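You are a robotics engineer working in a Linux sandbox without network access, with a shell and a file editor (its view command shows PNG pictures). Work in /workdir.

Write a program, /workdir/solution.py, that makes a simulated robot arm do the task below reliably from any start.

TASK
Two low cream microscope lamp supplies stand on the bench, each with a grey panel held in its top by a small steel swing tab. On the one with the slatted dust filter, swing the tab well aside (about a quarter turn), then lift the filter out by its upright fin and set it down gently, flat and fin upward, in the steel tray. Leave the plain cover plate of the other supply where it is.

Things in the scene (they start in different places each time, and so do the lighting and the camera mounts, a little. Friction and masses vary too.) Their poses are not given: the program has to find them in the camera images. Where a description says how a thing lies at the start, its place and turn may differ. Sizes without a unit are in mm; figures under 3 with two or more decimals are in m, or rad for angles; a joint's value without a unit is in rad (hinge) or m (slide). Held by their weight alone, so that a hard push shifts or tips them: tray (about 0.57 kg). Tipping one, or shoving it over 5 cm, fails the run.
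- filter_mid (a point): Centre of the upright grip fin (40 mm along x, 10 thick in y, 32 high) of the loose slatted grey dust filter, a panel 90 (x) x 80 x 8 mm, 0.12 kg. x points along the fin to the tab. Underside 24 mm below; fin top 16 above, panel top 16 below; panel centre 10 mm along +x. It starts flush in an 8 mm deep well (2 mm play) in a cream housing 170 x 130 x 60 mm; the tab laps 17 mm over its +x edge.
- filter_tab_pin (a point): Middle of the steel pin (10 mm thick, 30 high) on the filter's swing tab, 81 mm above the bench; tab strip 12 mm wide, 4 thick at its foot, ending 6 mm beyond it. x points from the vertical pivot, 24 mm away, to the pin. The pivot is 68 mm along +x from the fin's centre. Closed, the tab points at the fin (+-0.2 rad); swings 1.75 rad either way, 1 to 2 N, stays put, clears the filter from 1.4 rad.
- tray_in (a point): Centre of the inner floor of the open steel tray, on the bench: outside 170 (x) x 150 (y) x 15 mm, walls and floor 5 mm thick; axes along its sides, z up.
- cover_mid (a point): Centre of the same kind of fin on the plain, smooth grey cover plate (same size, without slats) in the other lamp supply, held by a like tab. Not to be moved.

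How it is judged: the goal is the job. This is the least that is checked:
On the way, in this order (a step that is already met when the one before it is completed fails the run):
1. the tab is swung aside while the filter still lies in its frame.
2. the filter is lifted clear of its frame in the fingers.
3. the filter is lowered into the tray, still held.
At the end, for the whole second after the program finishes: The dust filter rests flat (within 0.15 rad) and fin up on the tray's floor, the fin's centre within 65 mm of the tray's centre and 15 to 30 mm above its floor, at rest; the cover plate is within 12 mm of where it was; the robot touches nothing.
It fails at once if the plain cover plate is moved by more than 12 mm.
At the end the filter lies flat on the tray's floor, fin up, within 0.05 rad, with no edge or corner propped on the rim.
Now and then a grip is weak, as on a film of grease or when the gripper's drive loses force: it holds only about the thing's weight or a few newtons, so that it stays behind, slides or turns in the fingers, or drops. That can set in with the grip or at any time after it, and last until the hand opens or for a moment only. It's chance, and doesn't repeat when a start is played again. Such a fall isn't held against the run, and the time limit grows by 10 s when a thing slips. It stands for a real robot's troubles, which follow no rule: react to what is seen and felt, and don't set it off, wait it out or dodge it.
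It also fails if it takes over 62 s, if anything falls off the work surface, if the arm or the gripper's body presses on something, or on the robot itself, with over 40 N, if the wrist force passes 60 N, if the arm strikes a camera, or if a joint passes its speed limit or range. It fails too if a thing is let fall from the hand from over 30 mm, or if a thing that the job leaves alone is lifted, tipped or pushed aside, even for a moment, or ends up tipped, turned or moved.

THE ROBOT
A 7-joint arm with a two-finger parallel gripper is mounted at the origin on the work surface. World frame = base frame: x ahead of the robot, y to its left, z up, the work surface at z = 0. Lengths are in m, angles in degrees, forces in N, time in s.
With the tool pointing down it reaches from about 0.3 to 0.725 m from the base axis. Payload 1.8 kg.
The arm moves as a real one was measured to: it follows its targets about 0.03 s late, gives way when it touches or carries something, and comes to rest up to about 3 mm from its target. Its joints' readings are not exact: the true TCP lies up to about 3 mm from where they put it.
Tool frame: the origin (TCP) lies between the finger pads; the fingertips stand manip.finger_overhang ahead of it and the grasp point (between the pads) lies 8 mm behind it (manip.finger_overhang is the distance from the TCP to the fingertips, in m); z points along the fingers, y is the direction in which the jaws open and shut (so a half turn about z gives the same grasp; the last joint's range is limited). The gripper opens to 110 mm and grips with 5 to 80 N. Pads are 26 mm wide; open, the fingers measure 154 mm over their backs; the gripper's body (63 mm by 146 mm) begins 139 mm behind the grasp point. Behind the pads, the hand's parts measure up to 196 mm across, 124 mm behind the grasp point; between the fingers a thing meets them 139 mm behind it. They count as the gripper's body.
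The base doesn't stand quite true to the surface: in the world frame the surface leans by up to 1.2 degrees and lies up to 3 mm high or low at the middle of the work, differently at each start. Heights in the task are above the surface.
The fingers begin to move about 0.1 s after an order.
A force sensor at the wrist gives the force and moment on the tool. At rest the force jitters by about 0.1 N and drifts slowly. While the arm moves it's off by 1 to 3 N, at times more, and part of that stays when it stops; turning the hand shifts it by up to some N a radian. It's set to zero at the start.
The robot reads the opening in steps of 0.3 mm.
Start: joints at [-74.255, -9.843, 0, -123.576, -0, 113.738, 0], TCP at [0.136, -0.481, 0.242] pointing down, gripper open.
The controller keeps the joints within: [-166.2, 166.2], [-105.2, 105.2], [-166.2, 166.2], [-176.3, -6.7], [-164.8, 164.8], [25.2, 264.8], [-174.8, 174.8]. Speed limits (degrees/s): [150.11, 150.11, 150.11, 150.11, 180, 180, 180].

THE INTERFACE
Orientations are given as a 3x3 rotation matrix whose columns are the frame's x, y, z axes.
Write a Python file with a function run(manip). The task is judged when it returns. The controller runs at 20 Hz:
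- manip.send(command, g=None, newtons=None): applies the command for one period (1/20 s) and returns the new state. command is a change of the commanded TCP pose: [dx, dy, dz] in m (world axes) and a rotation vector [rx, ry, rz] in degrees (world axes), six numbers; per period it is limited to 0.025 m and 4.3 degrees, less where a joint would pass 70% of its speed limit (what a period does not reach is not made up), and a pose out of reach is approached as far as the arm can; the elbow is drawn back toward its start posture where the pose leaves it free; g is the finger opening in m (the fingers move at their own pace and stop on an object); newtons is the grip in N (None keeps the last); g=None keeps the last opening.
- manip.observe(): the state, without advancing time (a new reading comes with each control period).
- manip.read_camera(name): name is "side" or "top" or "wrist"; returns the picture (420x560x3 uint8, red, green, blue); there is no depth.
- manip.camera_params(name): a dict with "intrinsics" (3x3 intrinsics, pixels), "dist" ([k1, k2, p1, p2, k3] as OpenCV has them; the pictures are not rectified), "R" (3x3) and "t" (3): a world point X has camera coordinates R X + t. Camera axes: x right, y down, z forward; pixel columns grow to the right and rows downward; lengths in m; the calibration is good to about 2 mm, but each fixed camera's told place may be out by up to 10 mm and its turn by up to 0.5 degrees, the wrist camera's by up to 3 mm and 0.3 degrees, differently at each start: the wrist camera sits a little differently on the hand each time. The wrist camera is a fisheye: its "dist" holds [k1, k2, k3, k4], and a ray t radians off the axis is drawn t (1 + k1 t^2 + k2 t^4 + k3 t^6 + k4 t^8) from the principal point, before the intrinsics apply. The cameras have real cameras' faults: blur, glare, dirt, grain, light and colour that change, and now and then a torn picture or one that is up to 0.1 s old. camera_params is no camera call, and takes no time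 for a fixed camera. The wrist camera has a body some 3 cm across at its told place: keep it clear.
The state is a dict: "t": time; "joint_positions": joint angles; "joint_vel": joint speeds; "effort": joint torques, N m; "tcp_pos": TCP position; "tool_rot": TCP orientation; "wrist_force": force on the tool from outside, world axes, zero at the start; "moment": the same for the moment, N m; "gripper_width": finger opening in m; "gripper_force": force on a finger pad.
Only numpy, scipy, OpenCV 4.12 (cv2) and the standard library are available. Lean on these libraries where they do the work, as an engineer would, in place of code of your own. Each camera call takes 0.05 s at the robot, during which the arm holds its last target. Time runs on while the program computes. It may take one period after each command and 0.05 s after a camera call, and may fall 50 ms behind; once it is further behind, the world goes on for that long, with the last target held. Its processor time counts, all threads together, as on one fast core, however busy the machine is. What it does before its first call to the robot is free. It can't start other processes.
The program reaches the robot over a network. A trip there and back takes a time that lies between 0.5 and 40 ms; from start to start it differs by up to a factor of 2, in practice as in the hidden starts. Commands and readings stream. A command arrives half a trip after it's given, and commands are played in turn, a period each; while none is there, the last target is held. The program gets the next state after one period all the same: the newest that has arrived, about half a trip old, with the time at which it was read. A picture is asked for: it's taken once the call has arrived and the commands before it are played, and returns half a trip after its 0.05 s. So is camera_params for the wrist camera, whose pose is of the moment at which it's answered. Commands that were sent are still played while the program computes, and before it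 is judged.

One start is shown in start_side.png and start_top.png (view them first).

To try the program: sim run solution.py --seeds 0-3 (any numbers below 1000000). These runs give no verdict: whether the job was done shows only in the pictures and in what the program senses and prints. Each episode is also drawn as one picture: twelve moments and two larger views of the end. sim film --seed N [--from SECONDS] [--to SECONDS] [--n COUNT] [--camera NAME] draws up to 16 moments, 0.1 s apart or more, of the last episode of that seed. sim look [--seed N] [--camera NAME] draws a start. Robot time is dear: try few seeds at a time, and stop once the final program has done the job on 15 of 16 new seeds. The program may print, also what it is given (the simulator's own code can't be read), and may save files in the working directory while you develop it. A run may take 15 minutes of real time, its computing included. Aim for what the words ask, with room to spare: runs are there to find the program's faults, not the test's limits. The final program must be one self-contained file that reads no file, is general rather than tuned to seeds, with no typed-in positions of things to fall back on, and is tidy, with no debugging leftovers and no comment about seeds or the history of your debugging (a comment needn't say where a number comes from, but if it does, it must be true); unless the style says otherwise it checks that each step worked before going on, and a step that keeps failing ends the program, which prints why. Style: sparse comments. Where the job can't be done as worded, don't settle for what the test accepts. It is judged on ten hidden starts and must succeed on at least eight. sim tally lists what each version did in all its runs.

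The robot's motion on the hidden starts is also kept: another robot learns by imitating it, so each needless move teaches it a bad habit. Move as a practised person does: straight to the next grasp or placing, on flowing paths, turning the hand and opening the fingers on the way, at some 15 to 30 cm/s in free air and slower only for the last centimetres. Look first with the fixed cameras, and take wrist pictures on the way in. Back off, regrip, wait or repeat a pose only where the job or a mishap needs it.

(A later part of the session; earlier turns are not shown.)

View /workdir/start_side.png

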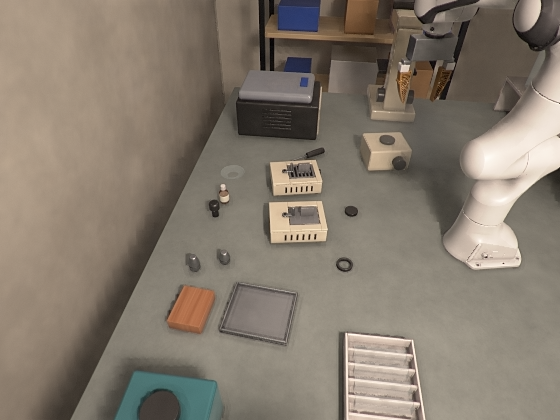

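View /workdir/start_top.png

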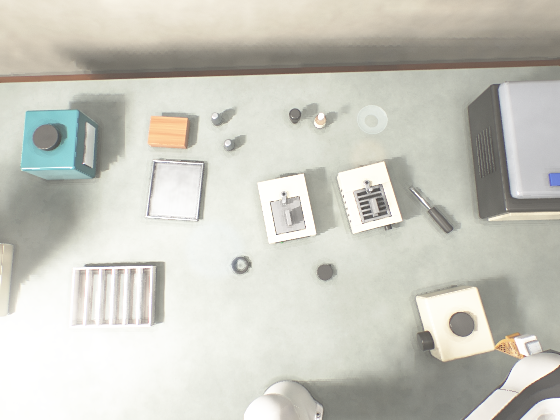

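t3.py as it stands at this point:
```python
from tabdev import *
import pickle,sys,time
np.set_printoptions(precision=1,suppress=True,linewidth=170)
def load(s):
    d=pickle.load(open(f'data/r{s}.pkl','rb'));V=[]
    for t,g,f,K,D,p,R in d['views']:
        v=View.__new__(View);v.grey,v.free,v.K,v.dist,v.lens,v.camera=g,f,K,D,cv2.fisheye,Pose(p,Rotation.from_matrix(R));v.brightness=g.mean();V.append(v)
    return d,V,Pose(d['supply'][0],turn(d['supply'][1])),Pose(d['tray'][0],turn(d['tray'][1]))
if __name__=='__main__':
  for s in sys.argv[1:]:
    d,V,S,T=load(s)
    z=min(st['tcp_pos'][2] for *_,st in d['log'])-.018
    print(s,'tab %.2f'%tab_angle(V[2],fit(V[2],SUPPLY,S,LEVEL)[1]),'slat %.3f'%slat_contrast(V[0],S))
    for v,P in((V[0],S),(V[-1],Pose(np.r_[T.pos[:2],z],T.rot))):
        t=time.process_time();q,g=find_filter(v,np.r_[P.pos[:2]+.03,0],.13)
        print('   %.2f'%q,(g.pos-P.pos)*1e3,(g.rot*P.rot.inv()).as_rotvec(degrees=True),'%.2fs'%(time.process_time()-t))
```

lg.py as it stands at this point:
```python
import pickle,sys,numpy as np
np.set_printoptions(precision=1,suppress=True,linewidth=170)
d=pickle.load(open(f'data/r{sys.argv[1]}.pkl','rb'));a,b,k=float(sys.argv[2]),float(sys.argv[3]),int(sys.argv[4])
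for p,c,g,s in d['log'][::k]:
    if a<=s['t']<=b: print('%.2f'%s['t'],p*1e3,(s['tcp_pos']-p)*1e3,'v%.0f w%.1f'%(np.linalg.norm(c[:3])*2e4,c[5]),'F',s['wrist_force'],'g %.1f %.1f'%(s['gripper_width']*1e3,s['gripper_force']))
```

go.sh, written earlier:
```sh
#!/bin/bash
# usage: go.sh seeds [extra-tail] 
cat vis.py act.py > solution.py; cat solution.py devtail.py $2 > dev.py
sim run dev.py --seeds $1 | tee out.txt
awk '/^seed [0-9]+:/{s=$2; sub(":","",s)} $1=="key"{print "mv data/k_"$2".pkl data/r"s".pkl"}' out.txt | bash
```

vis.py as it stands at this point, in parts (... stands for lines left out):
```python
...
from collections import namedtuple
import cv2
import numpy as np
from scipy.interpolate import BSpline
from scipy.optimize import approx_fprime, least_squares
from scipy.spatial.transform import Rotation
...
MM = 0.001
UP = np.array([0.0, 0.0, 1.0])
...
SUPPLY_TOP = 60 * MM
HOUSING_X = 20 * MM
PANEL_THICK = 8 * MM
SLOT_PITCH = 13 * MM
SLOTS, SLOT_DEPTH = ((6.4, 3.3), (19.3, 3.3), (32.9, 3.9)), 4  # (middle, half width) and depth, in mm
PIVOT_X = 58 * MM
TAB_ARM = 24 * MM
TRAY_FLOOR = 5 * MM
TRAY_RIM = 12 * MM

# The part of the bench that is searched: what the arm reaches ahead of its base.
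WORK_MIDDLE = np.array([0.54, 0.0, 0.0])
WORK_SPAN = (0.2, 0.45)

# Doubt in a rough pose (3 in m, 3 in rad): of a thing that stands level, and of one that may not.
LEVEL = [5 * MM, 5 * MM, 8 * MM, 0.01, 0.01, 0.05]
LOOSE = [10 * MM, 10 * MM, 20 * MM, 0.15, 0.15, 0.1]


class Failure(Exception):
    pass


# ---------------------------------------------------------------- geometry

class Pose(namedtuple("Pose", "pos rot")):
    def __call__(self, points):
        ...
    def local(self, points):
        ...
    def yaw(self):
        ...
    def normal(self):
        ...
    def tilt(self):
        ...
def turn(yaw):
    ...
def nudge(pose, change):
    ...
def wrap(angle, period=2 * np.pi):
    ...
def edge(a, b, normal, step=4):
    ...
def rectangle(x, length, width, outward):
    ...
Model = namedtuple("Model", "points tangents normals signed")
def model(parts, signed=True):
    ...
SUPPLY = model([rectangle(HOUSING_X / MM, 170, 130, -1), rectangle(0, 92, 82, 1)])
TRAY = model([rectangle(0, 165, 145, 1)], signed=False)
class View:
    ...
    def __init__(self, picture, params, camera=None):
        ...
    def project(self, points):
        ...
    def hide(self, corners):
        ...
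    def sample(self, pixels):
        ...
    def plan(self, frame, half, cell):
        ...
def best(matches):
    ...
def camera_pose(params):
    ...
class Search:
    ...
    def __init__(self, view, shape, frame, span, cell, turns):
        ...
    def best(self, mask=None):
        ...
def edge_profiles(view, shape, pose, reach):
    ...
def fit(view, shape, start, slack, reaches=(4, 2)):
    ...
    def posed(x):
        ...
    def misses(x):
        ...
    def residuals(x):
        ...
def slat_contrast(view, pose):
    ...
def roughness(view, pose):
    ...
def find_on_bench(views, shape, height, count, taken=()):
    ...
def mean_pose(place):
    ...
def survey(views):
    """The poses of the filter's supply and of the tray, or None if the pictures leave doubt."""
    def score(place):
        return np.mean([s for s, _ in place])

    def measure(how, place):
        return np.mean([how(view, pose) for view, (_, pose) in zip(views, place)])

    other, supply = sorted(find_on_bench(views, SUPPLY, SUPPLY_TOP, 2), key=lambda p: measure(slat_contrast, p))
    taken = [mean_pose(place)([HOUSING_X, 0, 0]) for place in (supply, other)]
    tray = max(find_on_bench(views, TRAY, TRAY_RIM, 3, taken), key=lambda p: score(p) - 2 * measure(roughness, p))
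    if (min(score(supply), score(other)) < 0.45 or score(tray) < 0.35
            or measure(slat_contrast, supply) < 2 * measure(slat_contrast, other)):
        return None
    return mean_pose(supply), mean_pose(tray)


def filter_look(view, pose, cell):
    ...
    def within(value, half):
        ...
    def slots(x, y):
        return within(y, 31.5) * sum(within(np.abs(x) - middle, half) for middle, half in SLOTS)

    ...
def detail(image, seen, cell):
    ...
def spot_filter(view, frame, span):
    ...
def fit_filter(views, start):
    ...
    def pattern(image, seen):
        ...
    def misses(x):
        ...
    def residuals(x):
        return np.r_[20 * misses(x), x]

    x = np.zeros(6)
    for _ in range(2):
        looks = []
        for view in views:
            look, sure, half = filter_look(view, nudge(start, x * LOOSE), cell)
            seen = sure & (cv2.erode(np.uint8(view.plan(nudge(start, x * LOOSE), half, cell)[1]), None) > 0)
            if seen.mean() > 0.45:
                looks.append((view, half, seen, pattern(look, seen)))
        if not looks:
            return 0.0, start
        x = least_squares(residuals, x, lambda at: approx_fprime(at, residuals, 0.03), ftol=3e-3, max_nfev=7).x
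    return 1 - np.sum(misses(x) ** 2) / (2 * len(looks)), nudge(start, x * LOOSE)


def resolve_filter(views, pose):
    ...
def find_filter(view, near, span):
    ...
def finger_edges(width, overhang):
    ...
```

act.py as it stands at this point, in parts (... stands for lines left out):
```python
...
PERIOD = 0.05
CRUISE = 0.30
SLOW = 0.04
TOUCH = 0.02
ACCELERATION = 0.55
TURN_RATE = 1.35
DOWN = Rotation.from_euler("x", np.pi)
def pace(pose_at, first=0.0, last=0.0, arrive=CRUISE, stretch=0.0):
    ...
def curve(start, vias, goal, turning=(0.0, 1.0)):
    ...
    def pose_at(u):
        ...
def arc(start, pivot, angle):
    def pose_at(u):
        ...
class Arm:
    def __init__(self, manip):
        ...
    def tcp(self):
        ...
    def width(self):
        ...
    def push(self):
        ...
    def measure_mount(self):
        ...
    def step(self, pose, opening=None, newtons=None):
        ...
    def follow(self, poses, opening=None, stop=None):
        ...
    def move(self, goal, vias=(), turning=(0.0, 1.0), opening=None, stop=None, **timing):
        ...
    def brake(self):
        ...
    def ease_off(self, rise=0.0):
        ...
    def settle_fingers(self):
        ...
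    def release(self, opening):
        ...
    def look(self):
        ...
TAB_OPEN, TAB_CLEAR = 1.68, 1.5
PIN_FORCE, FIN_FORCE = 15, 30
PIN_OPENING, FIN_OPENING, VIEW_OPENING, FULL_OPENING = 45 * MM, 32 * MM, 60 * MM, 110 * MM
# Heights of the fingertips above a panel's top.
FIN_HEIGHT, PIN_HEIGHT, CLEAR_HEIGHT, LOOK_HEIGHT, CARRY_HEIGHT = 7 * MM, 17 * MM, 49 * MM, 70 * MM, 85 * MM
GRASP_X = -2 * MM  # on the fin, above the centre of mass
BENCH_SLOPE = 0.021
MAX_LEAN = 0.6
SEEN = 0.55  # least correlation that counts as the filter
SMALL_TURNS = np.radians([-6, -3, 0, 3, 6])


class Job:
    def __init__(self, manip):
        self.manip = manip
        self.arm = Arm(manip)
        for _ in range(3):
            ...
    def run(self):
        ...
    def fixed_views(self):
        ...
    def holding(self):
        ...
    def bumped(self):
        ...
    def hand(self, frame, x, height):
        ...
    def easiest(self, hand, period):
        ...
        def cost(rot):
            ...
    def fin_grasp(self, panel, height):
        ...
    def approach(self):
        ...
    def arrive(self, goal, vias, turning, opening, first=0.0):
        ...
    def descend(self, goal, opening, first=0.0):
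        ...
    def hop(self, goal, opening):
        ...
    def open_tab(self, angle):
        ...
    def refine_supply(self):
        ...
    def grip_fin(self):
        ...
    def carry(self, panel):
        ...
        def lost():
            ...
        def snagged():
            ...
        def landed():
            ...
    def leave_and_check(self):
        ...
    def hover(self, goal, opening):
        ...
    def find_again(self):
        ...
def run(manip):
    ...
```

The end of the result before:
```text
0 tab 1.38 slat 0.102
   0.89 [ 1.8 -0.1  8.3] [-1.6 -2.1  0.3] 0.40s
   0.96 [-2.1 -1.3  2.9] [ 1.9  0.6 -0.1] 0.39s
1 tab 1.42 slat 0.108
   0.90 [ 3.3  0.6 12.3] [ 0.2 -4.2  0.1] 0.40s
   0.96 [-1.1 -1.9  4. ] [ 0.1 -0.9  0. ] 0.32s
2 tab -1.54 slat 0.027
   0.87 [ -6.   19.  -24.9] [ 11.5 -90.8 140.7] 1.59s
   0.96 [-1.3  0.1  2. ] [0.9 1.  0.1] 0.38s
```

```bash
cd /workdir; python3 - <<'E'
s=open('vis.py').read()
s=s.replace("within(y, 31.5)","within(y, 32)")
s=s.replace('''ftol=3e-3, max_nfev=7).x
''','''ftol=3e-3, max_nfev=7).x
        eye = nudge(start, x * LOOSE).local(views[-1].camera.pos)
        if eye[2] < 0.35 * np.linalg.norm(eye):  # edge on, anything matches
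            return 0.0, start
''')
open('vis.py','w').write(s)
E
./go.sh 3-10; OMP_NUM_THREADS=1 python3 t3.py 3 4 5 6 7 8 9 10
```

```text
seed 3: ran (14.72 s, 0.25 s of it while the program computed)
  peaks (forces smoothed over 0.04 s; joint_speed as a share of its limit): {'wrist_N': 3.66, 'joint_speed': 0.44}
  printed:
    key 0.003771
    Done: the filter lies in the tray.
seed 4: ran (16.43 s, 0.26 s of it while the program computed)
  peaks (forces smoothed over 0.04 s; joint_speed as a share of its limit): {'wrist_N': 3.97, 'joint_speed': 0.41}
  printed:
    key 0.045906
    Done: the filter lies in the tray.
seed 5: ran (13.79 s, 0.25 s of it while the program computed)
  peaks (forces smoothed over 0.04 s; joint_speed as a share of its limit): {'wrist_N': 3.37, 'joint_speed': 0.44}
  printed:
    key 0.001644
    Done: the filter lies in the tray.
seed 6: ran (14.58 s, 0.26 s of it while the program computed)
  peaks (forces smoothed over 0.04 s; joint_speed as a share of its limit): {'wrist_N': 4.52, 'joint_speed': 0.42}
  printed:
    key 0.025488
    Done: the filter lies in the tray.
seed 7: ran (15.22 s, 0.25 s of it while the program computed)
  peaks (forces smoothed over 0.04 s; joint_speed as a share of its limit): {'wrist_N': 3.3, 'joint_speed': 0.42}
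  printed:
    key 0.056760
    Done: the filter lies in the tray.
seed 8: ran (15.85 s, 0.25 s of it while the program computed)
  peaks (forces smoothed over 0.04 s; joint_speed as a share of its limit): {'wrist_N': 4.05, 'joint_speed': 0.42}
  printed:
    key 0.038125
    Done: the filter lies in the tray.
seed 9: ran (15.77 s, 0.26 s of it while the program computed)
  peaks (forces smoothed over 0.04 s; joint_speed as a share of its limit): {'wrist_N': 3.43, 'joint_speed': 0.43}
  printed:
    key 0.023546
    Done: the filter lies in the tray.
seed 10: ran (14.82 s, 0.26 s of it while the program computed)
  peaks (forces smoothed over 0.04 s; joint_speed as a share of its limit): {'wrist_N': 3.7, 'joint_speed': 0.44}
  printed:
    key 0.030350
    Done: the filter lies in the tray.
seed 3 drawn, picture: /workdir/pics/film_28_3.png
seed 4 drawn, picture: /workdir/pics/film_28_4.png
seed 5 drawn, picture: /workdir/pics/film_28_5.png
seed 6 drawn, picture: /workdir/pics/film_28_6.png
seed 7 drawn, picture: /workdir/pics/film_28_7.png
seed 8 drawn, picture: /workdir/pics/film_28_8.png
seed 9 drawn, picture: /workdir/pics/film_28_9.png
seed 10 drawn, picture: /workdir/pics/film_28_10.png
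8 run
3 tab 1.68 slat 0.169
   0.91 [ 6.3 -0.9 19.5] [  13.5    1.1 -179.4] 0.34s
   0.96 [-1.2 -0.8  0.7] [ 1.4  0.8 -0.3] 0.34s
4 tab -1.90 slat 0.142
   0.91 [-0.2  0.3  1.6] [-1.2  2.9  0.5] 0.35s
   0.96 [-1.7  6.3  3.6] [-1.4  2.5  0.5] 0.38s
5 tab 1.54 slat 0.125
   0.89 [ 1.9 -0.9  8.2] [-2.6 -2.2  0.8] 0.39s
   0.95 [-11.2   0.8   3.5] [-2.3  0.4  0.6] 0.32s
6 tab 1.64 slat 0.127
   0.90 [ 4.  -1.4 17.5] [-3.4 -4.4  1.5] 0.32s
   0.92 [-5.8 -3.6  6.2] [-1.6  0.8  3.8] 0.42s
7 tab -1.90 slat 0.118
   0.89 [ 1.4 -1.3  8.6] [-3.3 -2.3  1.1] 0.32s
   0.96 [-16.5   0.2   0.7] [ 1.6  1.4 -0. ] 0.20s
8 tab -1.34 slat 0.106
   0.90 [ 1.  -0.6  4.9] [-2.2 -0.7  1.1] 0.22s
   0.97 [-8.6  0.3  3.4] [-0.8  1.2  0.4] 0.29s
9 tab 1.52 slat 0.066
   0.91 [0.6 0.8 2.9] [-8.1  1.7  2.8] 0.32s
   0.95 [-11.5  -1.8   1. ] [0.  2.  0.1] 0.20s
10 tab 1.64 slat 0.114
   0.81 [ 9.6 36.1 11.4] [ 2.4 -2.9 -1.7] 0.17s
   0.96 [-4.1 -3.3  2.6] [-0.5  1.4  0.5] 0.20s
```

```bash
cd /workdir; cat > t6.py <<'E'
from t3 import *
O=[]
for s in sys.argv[1:]:
    d,V,S,T=load(s)
    v=V[2];P=fit(v,SUPPLY,S,LEVEL)[1]
    g,_=v.plan(Pose(P([PIVOT_X,0,.004]),P.rot*turn(np.pi/2)),(220,150),.0002)
    im=cv2.cvtColor(cv2.normalize(g,None,0,255,cv2.NORM_MINMAX).astype('u1'),cv2.COLOR_GRAY2BGR)
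    cv2.putText(im,s+' n=%d'%len(V),(5,20),0,.7,(0,0,255),2);O.append(im)
    L=d['log'];print(s,len(V),[round(x[0],1) for x in d['views']])
while len(O)%4:O.append(O[0]*0)
cv2.imwrite('m.png',np.vstack([np.hstack(O[i:i+4]) for i in range(0,len(O),4)]))
E
python3 t6.py 3 4 5 6 7 8 9 10
cat > ends.py <<'E'
import sys,cv2,numpy as np,glob,os
O=[]
for s in sys.argv[1:]:
    f=max(glob.glob(f'pics/film_*_{s}.png'),key=os.path.getmtime);im=cv2.imread(f)[675:]
    a=cv2.resize(im[160:290,235:365],(300,300),interpolation=cv2.INTER_CUBIC);b=cv2.resize(im[150:310,740:1060],(600,300),interpolation=cv2.INTER_CUBIC)
    o=np.hstack([a,b]);cv2.putText(o,s,(5,20),0,.7,(0,255,255),2);O.append(o)
while len(O)%2:O.append(O[0]*0)
cv2.imwrite('m2.png',np.vstack([np.hstack(O[i:i+2]) for i in range(0,len(O),2)]))
E
python3 ends.py 3 4 5 6 7 8 9 10
```

View /workdir/m2.png

```text
3 3 [3.5, 4.4, 13.4]
4 3 [4.2, 5.0, 15.1]
5 3 [3.1, 3.9, 12.4]
6 3 [3.2, 4.0, 13.2]
7 3 [3.2, 4.0, 13.9]
8 3 [4.2, 5.1, 14.5]
9 3 [3.2, 4.1, 14.4]
10 3 [3.1, 3.9, 13.4]
```

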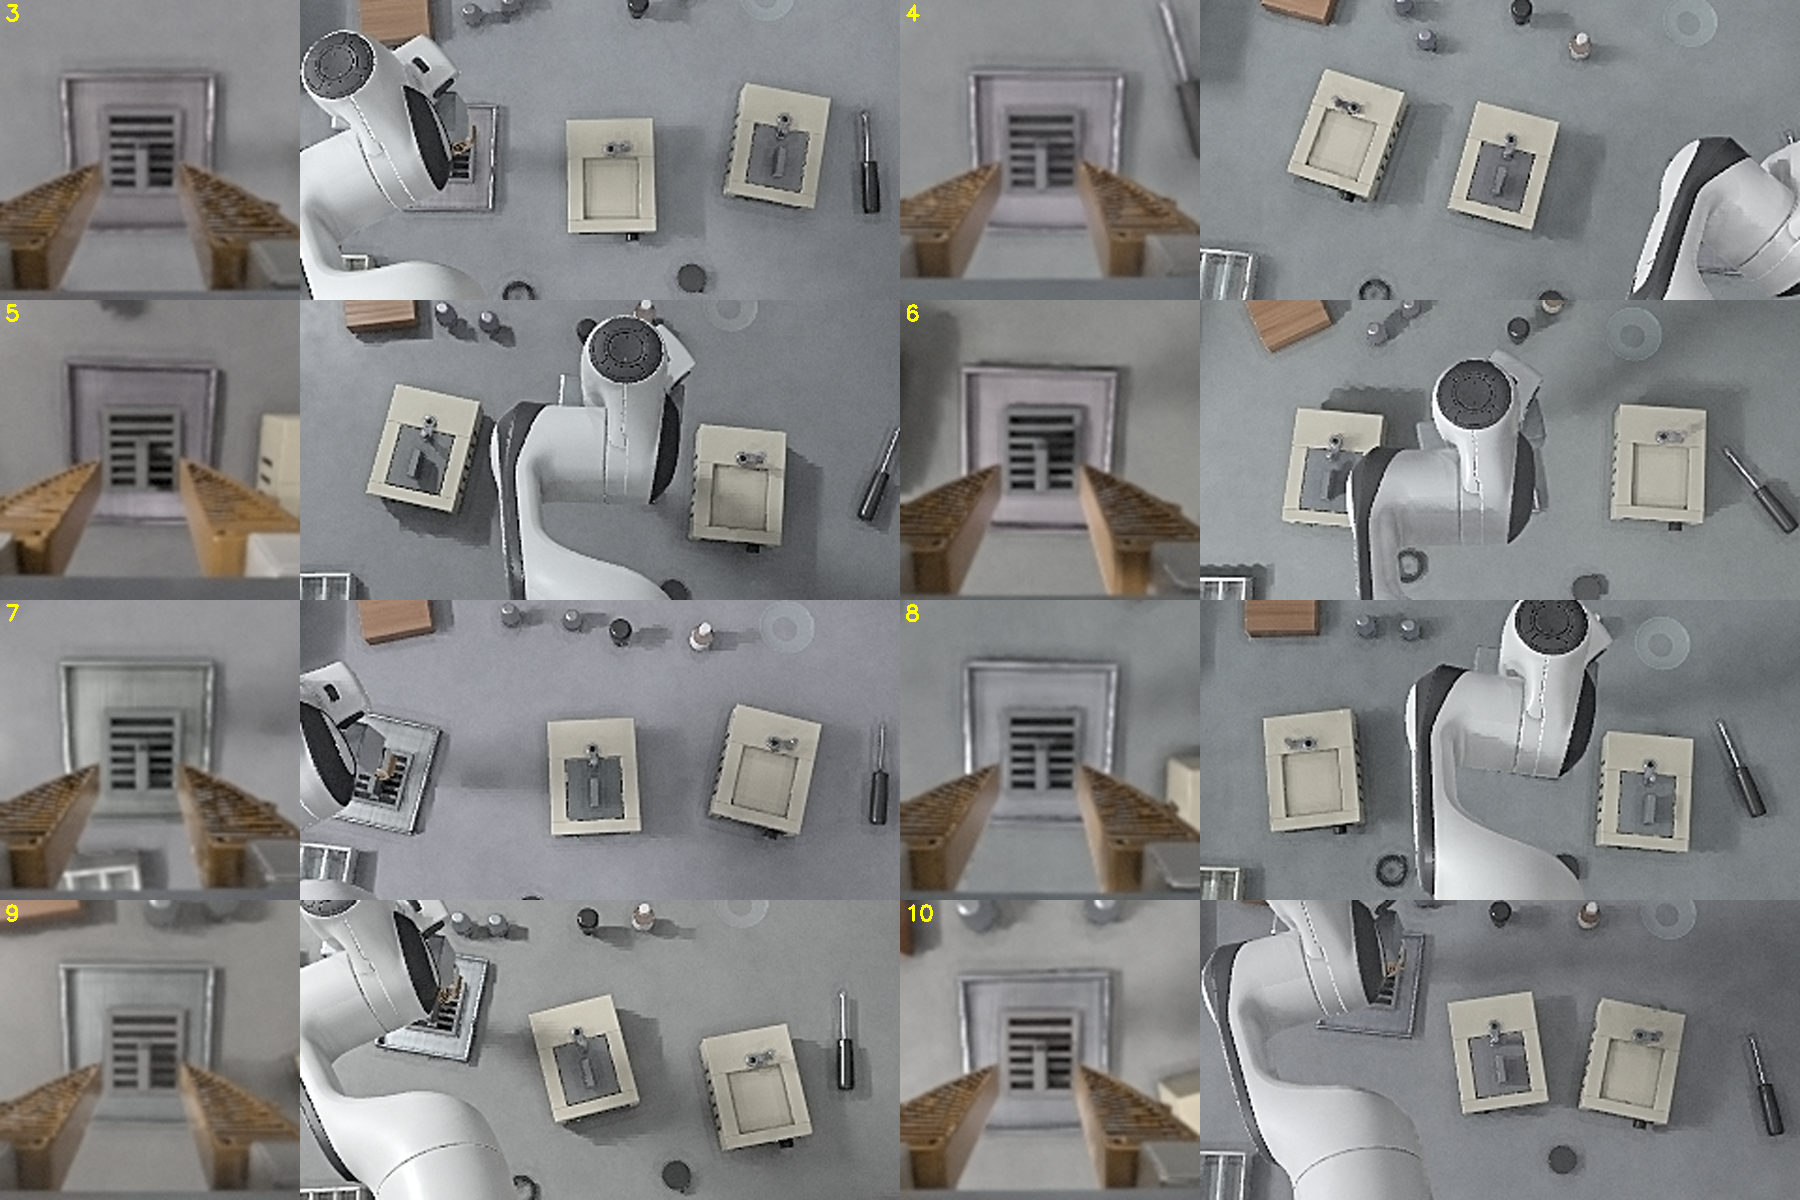

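```bash
cd /workdir; python3 - <<'E'
s=open('vis.py').read()
s=s.replace("    return mean_pose(supply), mean_pose(tray)","    return refined(SUPPLY, supply), refined(TRAY, tray)")
s=s.replace('''    other, supply = sorted''','''    def refined(shape, place):
        return mean_pose([Search(view, shape, pose, (0.008, 0.008), 2 * MM, SMALL_TURNS).best()
                          for view, (_, pose) in zip(views, place)])

    other, supply = sorted''')
s=s.replace("LOOSE = [10 * MM, 10 * MM, 20 * MM, 0.15, 0.15, 0.1]\n","LOOSE = [10 * MM, 10 * MM, 20 * MM, 0.15, 0.15, 0.1]\nSMALL_TURNS = np.radians(np.arange(-6, 7, 2))\n")
open('vis.py','w').write(s)
s=open('act.py').read().replace("SMALL_TURNS = np.radians([-6, -3, 0, 3, 6])\n","");open('act.py','w').write(s)
E
cat >> devtail.py <<'E'
def grip_fin(self):
    self.arm.step(self.arm.target, 0, FIN_FORCE); self.arm.look(); self.arm.settle_fingers(); return self.holding()
Job.grip_fin=grip_fin
def loud(f):
    def g(*a):
        r=f(*a); print(f.__name__,'%.2f'%r[0],r[1].pos*1e3,'tilt %.0f yaw %.0f'%(np.degrees(r[1].tilt),np.degrees(r[1].yaw)),r[1].normal); return r
    return g
find_filter=loud(find_filter); resolve_filter=loud(resolve_filter)
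E
cat > fault.py <<'E'
WHEN={'0.003771':2,'0.045906':14,'0.001644':20,'0.025488':23,'0.056760':32,'0.038125':38}
def FAULT(s,g,n):
    if not hasattr(s,'k'):
        if n!=FIN_FORCE: return g,n
        s.k=-5; s.when=WHEN['%.6f'%abs(s.m.camera_params('top')['t'][0])]
    s.k+=1
    if s.when<=s.k<s.when+4: return .014,n
    if s.k==s.when+4: return s.g,n
    return g,n
E
./go.sh 3-8 fault.py; python3 t6.py 3 4 5 6 7 8; cp m.png m3.png; python3 ends.py 3 4 5 6 7 8
```

View /workdir/m2.png

View /workdir/m3.png

```text
seed 3: ran (18.74 s, 0.79 s of it while the program computed)
  peaks (forces smoothed over 0.04 s; joint_speed as a share of its limit): {'wrist_N': 4.44, 'joint_speed': 0.44}
  printed:
    key 0.003771
    At 10.0 s the filter slipped out of the fingers.
    resolve_filter 0.97 [484.16  -5.91  57.44] tilt 1 yaw 3 [-0.01  0.01  1.  ]
    find_filter 0.97 [484.16  -5.91  57.44] tilt 1 yaw 3 [-0.01  0.01  1.  ]
    resolve_filter 0.96 [484.35  -5.95  57.42] tilt 1 yaw 3 [-0.01  0.01  1.  ]
    Done: the filter lies in the tray.
seed 4: ran (20.39 s, 0.79 s of it while the program computed)
  peaks (forces smoothed over 0.04 s; joint_speed as a share of its limit): {'wrist_N': 3.23, 'joint_speed': 0.41}
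  printed:
    key 0.045906
    At 10.6 s the filter slipped out of the fingers.
    resolve_filter 0.95 [555.81 243.72  64.6 ] tilt 1 yaw -11 [0.   0.02 1.  ]
    find_filter 0.95 [555.81 243.72  64.6 ] tilt 1 yaw -11 [0.   0.02 1.  ]
    resolve_filter 0.95 [555.71 243.76  62.79] tilt 3 yaw -11 [0.04 0.04 1.  ]
    Done: the filter lies in the tray.
seed 5: ran (17.78 s, 0.67 s of it while the program computed)
  peaks (forces smoothed over 0.04 s; joint_speed as a share of its limit): {'wrist_N': 3.39, 'joint_speed': 0.44}
  printed:
    key 0.001644
    At 9.4 s the filter slipped out of the fingers.
    resolve_filter 0.96 [ 482.99 -220.59   59.83] tilt 2 yaw -6 [0.03 0.01 1.  ]
    find_filter 0.96 [ 482.99 -220.59   59.83] tilt 2 yaw -6 [0.03 0.01 1.  ]
    resolve_filter 0.96 [ 482.86 -220.69   58.43] tilt 3 yaw -6 [0.05 0.02 1.  ]
    Done: the filter lies in the tray.
seed 6: ran (19.08 s, 0.75 s of it while the program computed)
  peaks (forces smoothed over 0.04 s; joint_speed as a share of its limit): {'wrist_N': 3.67, 'joint_speed': 0.42}
  printed:
    key 0.025488
    At 10.7 s the filter slipped out of the fingers.
    resolve_filter 0.92 [ 539.54 -111.22   13.2 ] tilt 1 yaw 14 [0.01 0.   1.  ]
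    find_filter 0.92 [ 539.54 -111.22   13.2 ] tilt 1 yaw 14 [0.01 0.   1.  ]
    resolve_filter 0.91 [ 539.56 -111.72   11.47] tilt 3 yaw 14 [ 0.04 -0.02  1.  ]
    Done: the filter lies in the tray.
seed 7: ran (20.08 s, 0.75 s of it while the program computed)
  peaks (forces smoothed over 0.04 s; joint_speed as a share of its limit): {'wrist_N': 4.97, 'joint_speed': 0.61}
  printed:
    key 0.056760
    At 11.2 s the filter slipped out of the fingers.
    resolve_filter 0.94 [500.28 118.06  45.71] tilt 33 yaw -24 [-0.1   0.54  0.84]
    find_filter 0.94 [500.28 118.06  45.71] tilt 33 yaw -24 [-0.1   0.54  0.84]
    resolve_filter 0.94 [500.86 118.48  47.74] tilt 34 yaw -23 [-0.1   0.55  0.83]
    Done: the filter lies in the tray.
seed 8: ran (20.81 s, 1.04 s of it while the program computed)
  peaks (forces smoothed over 0.04 s; joint_speed as a share of its limit): {'wrist_N': 2.95, 'joint_speed': 0.42}
  printed:
    key 0.038125
    At 12.7 s the filter slipped out of the fingers.
    resolve_filter 0.96 [604.77 -48.93  17.78] tilt 0 yaw -17 [ 0. -0.  1.]
    find_filter 0.96 [604.77 -48.93  17.78] tilt 0 yaw -17 [ 0. -0.  1.]
    resolve_filter 0.96 [604.72 -48.98  15.7 ] tilt 2 yaw -17 [ 0.03 -0.    1.  ]
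    Done: the filter lies in the tray.
seed 3 drawn, picture: /workdir/pics/film_34_3.png
seed 4 drawn, picture: /workdir/pics/film_34_4.png
seed 5 drawn, picture: /workdir/pics/film_34_5.png
seed 6 drawn, picture: /workdir/pics/film_34_6.png
seed 7 drawn, picture: /workdir/pics/film_34_7.png
seed 8 drawn, picture: /workdir/pics/film_34_8.png
6 run
3 7 [3.6, 4.4, 9.2, 11.1, 12.0, 13.1, 17.3]
4 7 [4.3, 5.0, 9.8, 11.8, 12.7, 13.9, 19.0]
5 7 [3.1, 3.9, 8.7, 10.6, 11.5, 12.6, 16.4]
6 7 [3.2, 4.0, 8.8, 11.3, 12.6, 13.7, 17.7]
7 7 [3.2, 4.0, 8.8, 11.8, 13.4, 14.5, 18.7]
8 7 [4.5, 5.3, 10.0, 14.1, 15.4, 16.6, 19.4]
```

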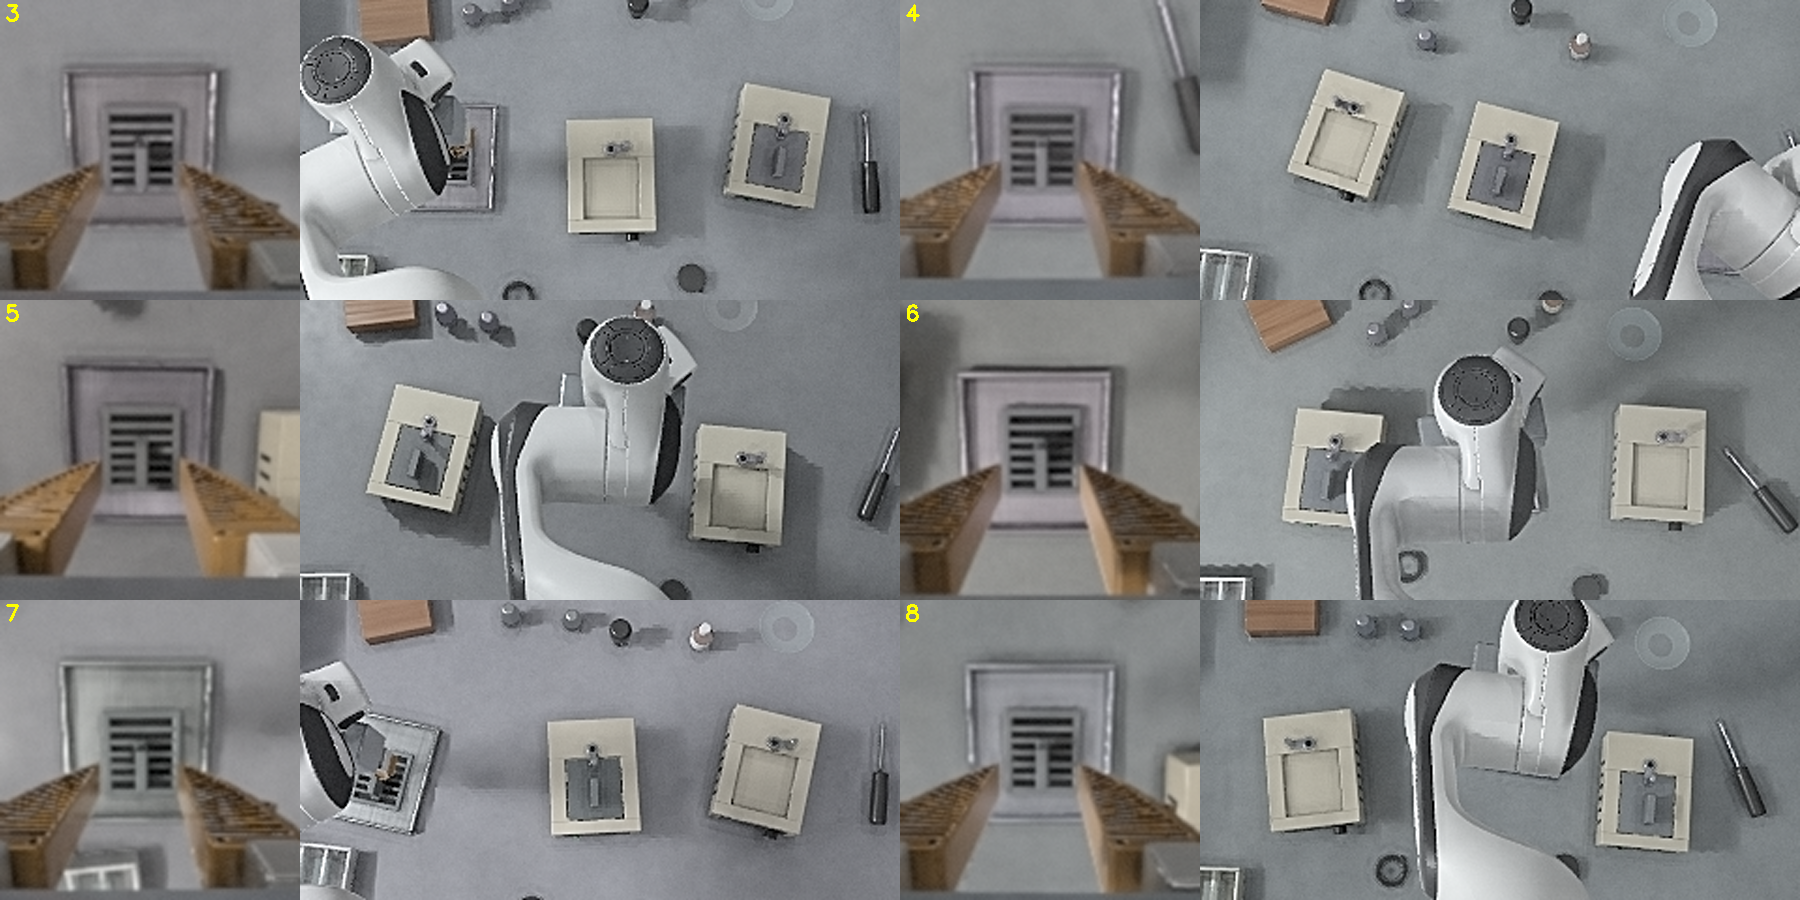

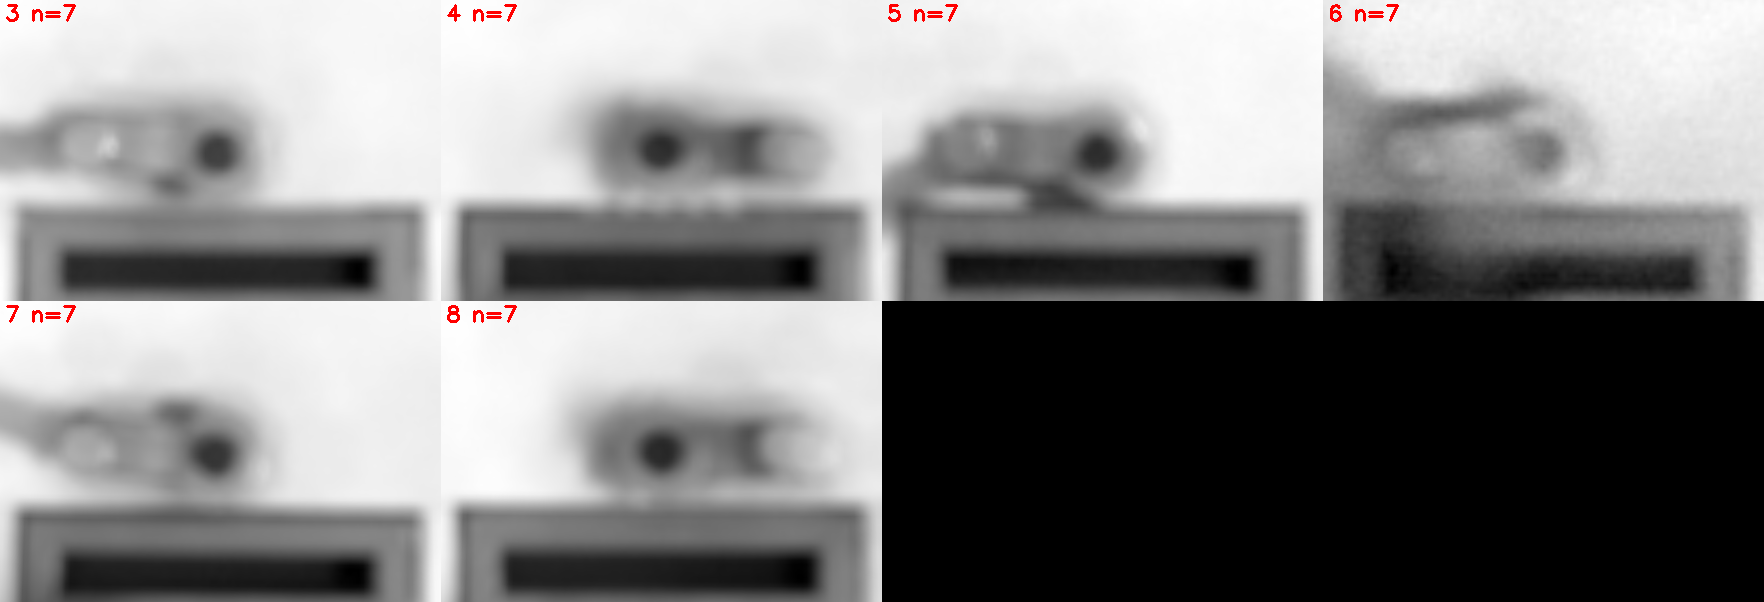

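```bash
cd /workdir; python3 lg.py 4 9.7 11.0 1; echo; python3 lg.py 5 8.6 9.8 1; echo; python3 lg.py 7 13.4 18.0 2
```

```text
9.70 [553.8 243.9  76.3] [-0.4 -0.8 -1.2] v0 w0.0 F [ 2.1 -0.6 -0.1] g 32.1 0.0
9.82 [553.8 243.9  76.3] [ 0.3 -0.8  0.2] v0 w0.0 F [ 1.9 -0.9  0.3] g 22.8 0.0
9.87 [553.8 243.9  76.3] [ 0.4 -0.9  0.3] v0 w0.0 F [ 1.6 -0.7  0.8] g 9.0 17.7
9.92 [553.8 243.9  76.3] [ 0.4 -0.8  0.3] v0 w0.0 F [ 1.6 -0.9  1.3] g 8.0 30.0
9.97 [553.8 243.9  76.3] [ 0.4 -0.9  0.3] v0 w0.0 F [ 1.5 -0.5  1.4] g 8.0 30.0
10.02 [553.8 243.9  76.3] [ 0.4 -0.9  0.3] v0 w0.0 F [ 1.5 -0.4  1.2] g 8.0 30.0
10.07 [553.8 243.9  77.2] [ 0.4 -0.9 -0.5] v18 w0.0 F [ 1.7 -0.2 -0.1] g 8.3 22.2
10.12 [553.8 243.9  79.1] [ 0.4 -0.9 -2.3] v37 w0.0 F [ 1.5 -0.4 -1. ] g 9.6 4.5
10.17 [553.8 243.9  82.5] [ 0.7 -0.9 -4.9] v68 w0.0 F [ 1.8 -0.4 -1.3] g 10.0 3.1
10.22 [553.8 243.9  87.2] [ 1.1 -1.  -7.4] v96 w0.0 F [ 1.9  0.2 -1.8] g 9.6 3.0
10.27 [553.8 243.9  93.4] [ 1.4 -1.  -9.1] v123 w0.0 F [ 1.8 -0.2 -2.5] g 9.6 2.9
10.32 [553.8 243.9 100.9] [  1.5  -1.  -10. ] v150 w0.0 F [ 1.8 -0.6 -2.7] g 9.6 2.9
10.37 [553.8 243.9 109.7] [  1.7  -1.1 -10.3] v175 w0.0 F [ 1.8 -0.4 -2.2] g 9.3 2.9
10.42 [553.8 243.9 117.8] [ 1.6 -1.1 -8.6] v163 w0.0 F [ 1.5 -0.1 -1. ] g 4.5 0.0
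10.47 [553.8 243.9 124.6] [ 1.5 -1.2 -5.4] v135 w0.0 F [ 1.9 -1.   0.6] g 1.6 0.0
10.52 [553.8 243.9 129.1] [ 1.1 -1.3 -1.2] v90 w0.0 F [ 1.6 -0.6  1.1] g 0.6 0.0
10.57 [553.8 243.9 131.3] [ 0.7 -1.5  2.5] v45 w0.0 F [ 1.9 -0.7  2.4] g 0.3 0.0
10.62 [553.8 243.9 131.3] [ 0.2 -1.6  5. ] v0 w0.0 F [ 1.4 -0.6  2.5] g 0.3 0.0
10.67 [553.8 243.9 131.3] [-0.2 -1.7  4.2] v0 w0.0 F [ 1.6 -0.7  1.2] g 0.3 0.0
10.72 [553.8 243.9 131.3] [-0.8 -2.1  2. ] v0 w0.0 F [ 1.5 -1.1 -0.4] g 0.3 0.0
10.77 [553.8 243.9 131.3] [-0.8 -2.2 -0.1] v0 w0.0 F [ 1.5 -1.  -1.1] g 5.1 0.0
10.82 [553.8 243.9 131.3] [-0.3 -2.  -1.1] v0 w0.0 F [ 1.8 -0.7 -1. ] g 10.9 0.0
10.87 [553.8 243.9 131.9] [ 0.1 -1.9 -1.5] v12 w0.0 F [ 1.7 -0.5 -0.1] g 12.8 0.0
10.92 [553.8 243.9 133.7] [ 0.4 -1.7 -2.5] v35 w0.0 F [ 1.6 -0.4 -0.6] g 13.5 0.0
10.97 [553.8 243.9 136.5] [ 0.9 -1.4 -4. ] v58 w0.0 F [ 2.1 -0.5 -0.6] g 18.6 0.0

8.72 [ 481.1 -219.7   74.3] [ 0.1 -1.   0.1] v0 w0.0 F [-0.5 -1.4  0.3] g 20.5 0.0
8.77 [ 481.1 -219.7   74.3] [ 0.1 -1.   0.2] v0 w0.0 F [-0.4 -1.   1.1] g 8.0 31.8
8.82 [ 481.1 -219.7   74.3] [ 0.2 -1.   0.2] v0 w0.0 F [-1.3 -0.9  1.4] g 8.0 30.0
8.87 [ 481.1 -219.7   74.3] [ 0.2 -1.   0.2] v0 w0.0 F [-1.2 -0.8  1.5] g 8.0 30.0
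8.92 [ 481.1 -219.7   75.2] [ 0.2 -1.  -0.6] v18 w0.0 F [-1.2 -0.9  1. ] g 8.0 30.0
8.97 [ 481.1 -219.7   77. ] [ 0.3 -0.9 -2.2] v36 w0.0 F [-0.8 -1.2 -1.3] g 8.0 22.2
9.02 [ 481.1 -219.7   80.3] [ 0.4 -1.  -4.9] v67 w0.0 F [-1.  -1.3 -1.7] g 9.3 6.7
9.07 [ 481.1 -219.7   85. ] [ 0.4 -1.2 -7.5] v94 w0.0 F [-0.8 -1.1 -2. ] g 9.6 5.6
9.12 [ 481.1 -219.7   91.1] [ 0.5 -1.3 -9.3] v121 w0.0 F [-1.1 -0.4 -1.8] g 9.3 5.4
9.17 [ 481.1 -219.7   98.4] [  0.7  -1.4 -10.2] v147 w0.0 F [-0.9 -0.9 -1.3] g 9.0 5.4
9.22 [ 481.1 -219.7  107.1] [  0.9  -1.5 -10.5] v174 w0.0 F [-1.  -0.6 -1.9] g 7.1 5.0
9.27 [ 481.1 -219.7  116. ] [ 1.1 -1.5 -9.6] v177 w0.0 F [-0.7 -1.4 -0.4] g 2.6 0.0
9.32 [ 481.1 -219.7  121.9] [ 1.1 -1.7 -5.3] v118 w0.0 F [-0.3 -1.   1.3] g 1.0 0.0
9.37 [ 481.1 -219.7  124.9] [ 0.7 -1.8  0.5] v59 w0.0 F [-0.7 -0.9  2.7] g 0.3 0.0
9.42 [ 481.1 -219.7  124.9] [ 0.1 -1.7  5.7] v0 w0.0 F [-0.9 -0.9  3.3] g 0.3 0.0
9.47 [ 481.1 -219.7  124.9] [-0.5 -1.4  6.4] v0 w0.0 F [-1.  -1.1  2. ] g 0.3 0.0
9.52 [ 481.1 -219.7  124.9] [-1.4 -0.9  3.9] v0 w0.0 F [-1.  -1.5  0.4] g 0.3 0.0
9.57 [ 481.1 -219.7  124.9] [-1.8 -0.6  0.8] v0 w0.0 F [-1.  -1.2 -0.8] g 5.1 0.0
9.62 [ 481.1 -219.7  124.9] [-1.4 -0.8 -1.3] v0 w0.0 F [-0.4 -1.4 -0.7] g 19.9 0.0
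9.67 [ 481.1 -219.7  125.5] [-0.7 -1.1 -2.3] v12 w0.0 F [-0.4 -1.4 -0.6] g 27.6 0.0
9.72 [ 481.1 -219.7  127.2] [-0.2 -1.4 -3.2] v35 w0.0 F [-0.3 -1.1 -0.6] g 30.5 0.0
9.77 [ 481.1 -219.7  130.1] [ 0.4 -1.8 -4.3] v58 w0.0 F [-0.3 -1.8 -0.5] g 31.5 0.0

13.67 [490.6 161.8 112.4] [-0.  -0.9  0.5] v13 w0.0 F [-0.9  0.9 -0.8] g 60.0 0.0
13.77 [491.3 159.2 108.2] [-0.4  0.7  4.2] v63 w0.0 F [-0.8  1.2  0.2] g 55.2 0.0
13.87 [492.7 153.9  99.9] [-1.8  2.3  7.5] v112 w0.1 F [-1.3  1.4  0.2] g 35.3 0.0
13.97 [494.2 147.2  89.5] [-2.2  1.5  6.8] v117 w0.1 F [-0.6  1.  -0.8] g 32.4 0.0
14.07 [495.3 141.4  80.8] [-1.3  0.6  2.8] v114 w0.0 F [-0.9  0.6 -1.9] g 32.1 0.0
14.17 [496.3 135.8  72.2] [-0.5  1.2  2.9] v94 w0.0 F [-0.7  0.8 -0.7] g 32.1 0.0
14.27 [496.9 131.9  66.3] [-0.8 -0.2  3. ] v64 w0.0 F [-1.3  0.5 -0.8] g 32.1 0.0
14.37 [497.4 129.4  62.5] [-0.8 -0.9  1.9] v37 w0.0 F [-0.7  0.7 -1.4] g 32.1 0.0
14.47 [497.4 129.1  62. ] [-0.4 -1.6 -0.4] v0 w0.0 F [-0.7  0.5 -1.6] g 32.1 0.0
14.63 [497.4 129.1  62. ] [-0.  -0.7 -0.1] v0 w0.0 F [-1.2  0.9 -2.1] g 9.0 11.7
14.73 [497.4 129.1  62. ] [ 0.3 -1.1  0.1] v0 w0.0 F [-1.1  0.9 -2.1] g 8.0 30.0
14.83 [497.4 129.1  62.9] [ 0.5 -1.2 -0.8] v18 w0.0 F [-1.  1. -2.] g 8.0 30.0
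14.93 [497.4 129.1  68.2] [ 0.7 -1.  -5.2] v68 w0.0 F [-1.1  0.8 -2.9] g 8.0 30.0
15.03 [497.4 129.1  79.1] [  1.5  -0.3 -10. ] v123 w0.0 F [-0.9  1.1 -3.9] g 8.0 30.0
15.13 [497.4 129.1  95.5] [  1.7  -0.9 -11.4] v178 w0.0 F [-0.5  0.6 -3.1] g 8.0 30.0
15.23 [497.4 129.1 115.1] [  1.9  -0.8 -10.1] v189 w0.0 F [-0.2  0.7 -2.5] g 8.0 30.0
15.33 [497.4 129.7 129.9] [ 1.7 -1.2 -4.3] v136 w0.0 F [-0.7  0.5 -0.3] g 8.0 30.0
15.43 [497.3 134.6 140.5] [ 1.2 -4.5 -2.1] v114 w0.0 F [-0.9  0.4 -0.9] g 8.0 30.0
15.53 [497.  143.9 148. ] [ 1.  -7.3 -3.3] v123 w0.0 F [-1.3 -0.4 -2.6] g 8.0 30.0
15.63 [496.6 158.  152.5] [ 0.9 -8.9 -2.6] v160 w0.3 F [-1.1 -0.4 -2.3] g 8.0 30.0
15.73 [496.1 177.4 154. ] [  0.8 -10.   -0.5] v207 w0.5 F [-0.2 -0.2 -2.5] g 8.0 30.0
15.83 [495.5 199.  154. ] [  0.1 -10.2   0.2] v209 w0.8 F [-0.3  0.9 -2.8] g 8.0 30.0
15.93 [495.1 216.3 154. ] [-0.3 -5.8 -0.7] v161 w1.1 F [-2.4  2.7 -2.1] g 8.0 30.0
16.03 [494.7 228.7 154. ] [ 0.4 -2.2 -0.8] v111 w1.2 F [-1.9  2.9 -1.5] g 8.0 30.0
16.13 [494.5 236.2 154. ] [ 1.4 -1.   0.3] v66 w1.4 F [-0.9  2.4 -1.8] g 8.0 30.0
16.23 [494.2 246.8 154. ] [ 1.8 -6.8  1.2] v122 w1.4 F [-1.  -0.9 -2.1] g 8.0 30.0
16.33 [493.8 263.4 154. ] [  1.7 -12.5   1.3] v180 w1.3 F [-1.5 -2.2 -1.8] g 8.0 30.0
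16.43 [493.2 284.6 154. ] [  0.4 -13.9   0.6] v218 w1.0 F [-1.1 -0.9 -1.3] g 8.0 30.0
16.53 [492.7 304.1 153. ] [ -1.1 -10.8   1. ] v185 w0.7 F [-0.8  1.1 -0.9] g 8.0 30.0
16.63 [492.3 318.5 147.9] [-1.  -6.9  3.8] v145 w0.5 F [-0.6  2.1  0. ] g 8.0 30.0
16.73 [492.  328.7 139.2] [-0.8 -5.8  5.2] v133 w0.3 F [-0.5  1.2 -0.4] g 8.0 30.0
16.83 [491.9 335.5 126.7] [-0.5 -5.7  6.5] v148 w0.2 F [-1.2  0.7 -0.6] g 8.0 30.0
16.93 [491.8 339.2 109.3] [-0.2 -3.9  9.5] v191 w0.0 F [-1.   0.9  0.1] g 8.0 30.0
17.03 [491.7 339.6  87.9] [-1.5 -1.1 11. ] v210 w0.0 F [-1.2  1.7 -0.3] g 8.0 30.0
17.13 [491.7 339.6  71. ] [-2.2 -1.1  5. ] v156 w0.0 F [-1.6  1.2 -2.2] g 8.0 30.0
17.23 [491.7 339.6  59.2] [-1.2 -2.   0.4] v106 w0.0 F [-0.8  0.  -2.7] g 8.0 30.0
17.33 [491.7 339.6  51.4] [-0.7 -1.5  1.1] v71 w0.0 F [-1.2  0.5 -1.8] g 8.0 30.0
17.43 [491.7 339.6  46.1] [-1.1 -1.1  2.6] v47 w0.0 F [-1.4  0.5 -0.9] g 8.0 30.0
17.53 [491.7 339.6  42.5] [-1.2 -1.4  1.8] v32 w0.0 F [-1.5  0.9 -1.7] g 8.0 30.0
17.63 [491.7 339.6  40.1] [-0.6 -1.5  1.7] v22 w0.0 F [-1.   0.5  2.1] g 8.0 30.0
17.73 [491.7 339.6  41.8] [-0.3 -1.3  0.2] v0 w0.0 F [-1.5  0.3  1. ] g 8.0 30.0
17.83 [491.7 339.6  41.8] [-0.3 -1.3  0.2] v0 w0.0 F [-1.1  0.8 -0.5] g 12.8 0.0
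17.93 [491.7 339.6  42.4] [-0.2 -1.5 -0.5] v14 w0.0 F [-1.2  0.8 -0. ] g 45.9 0.0
```

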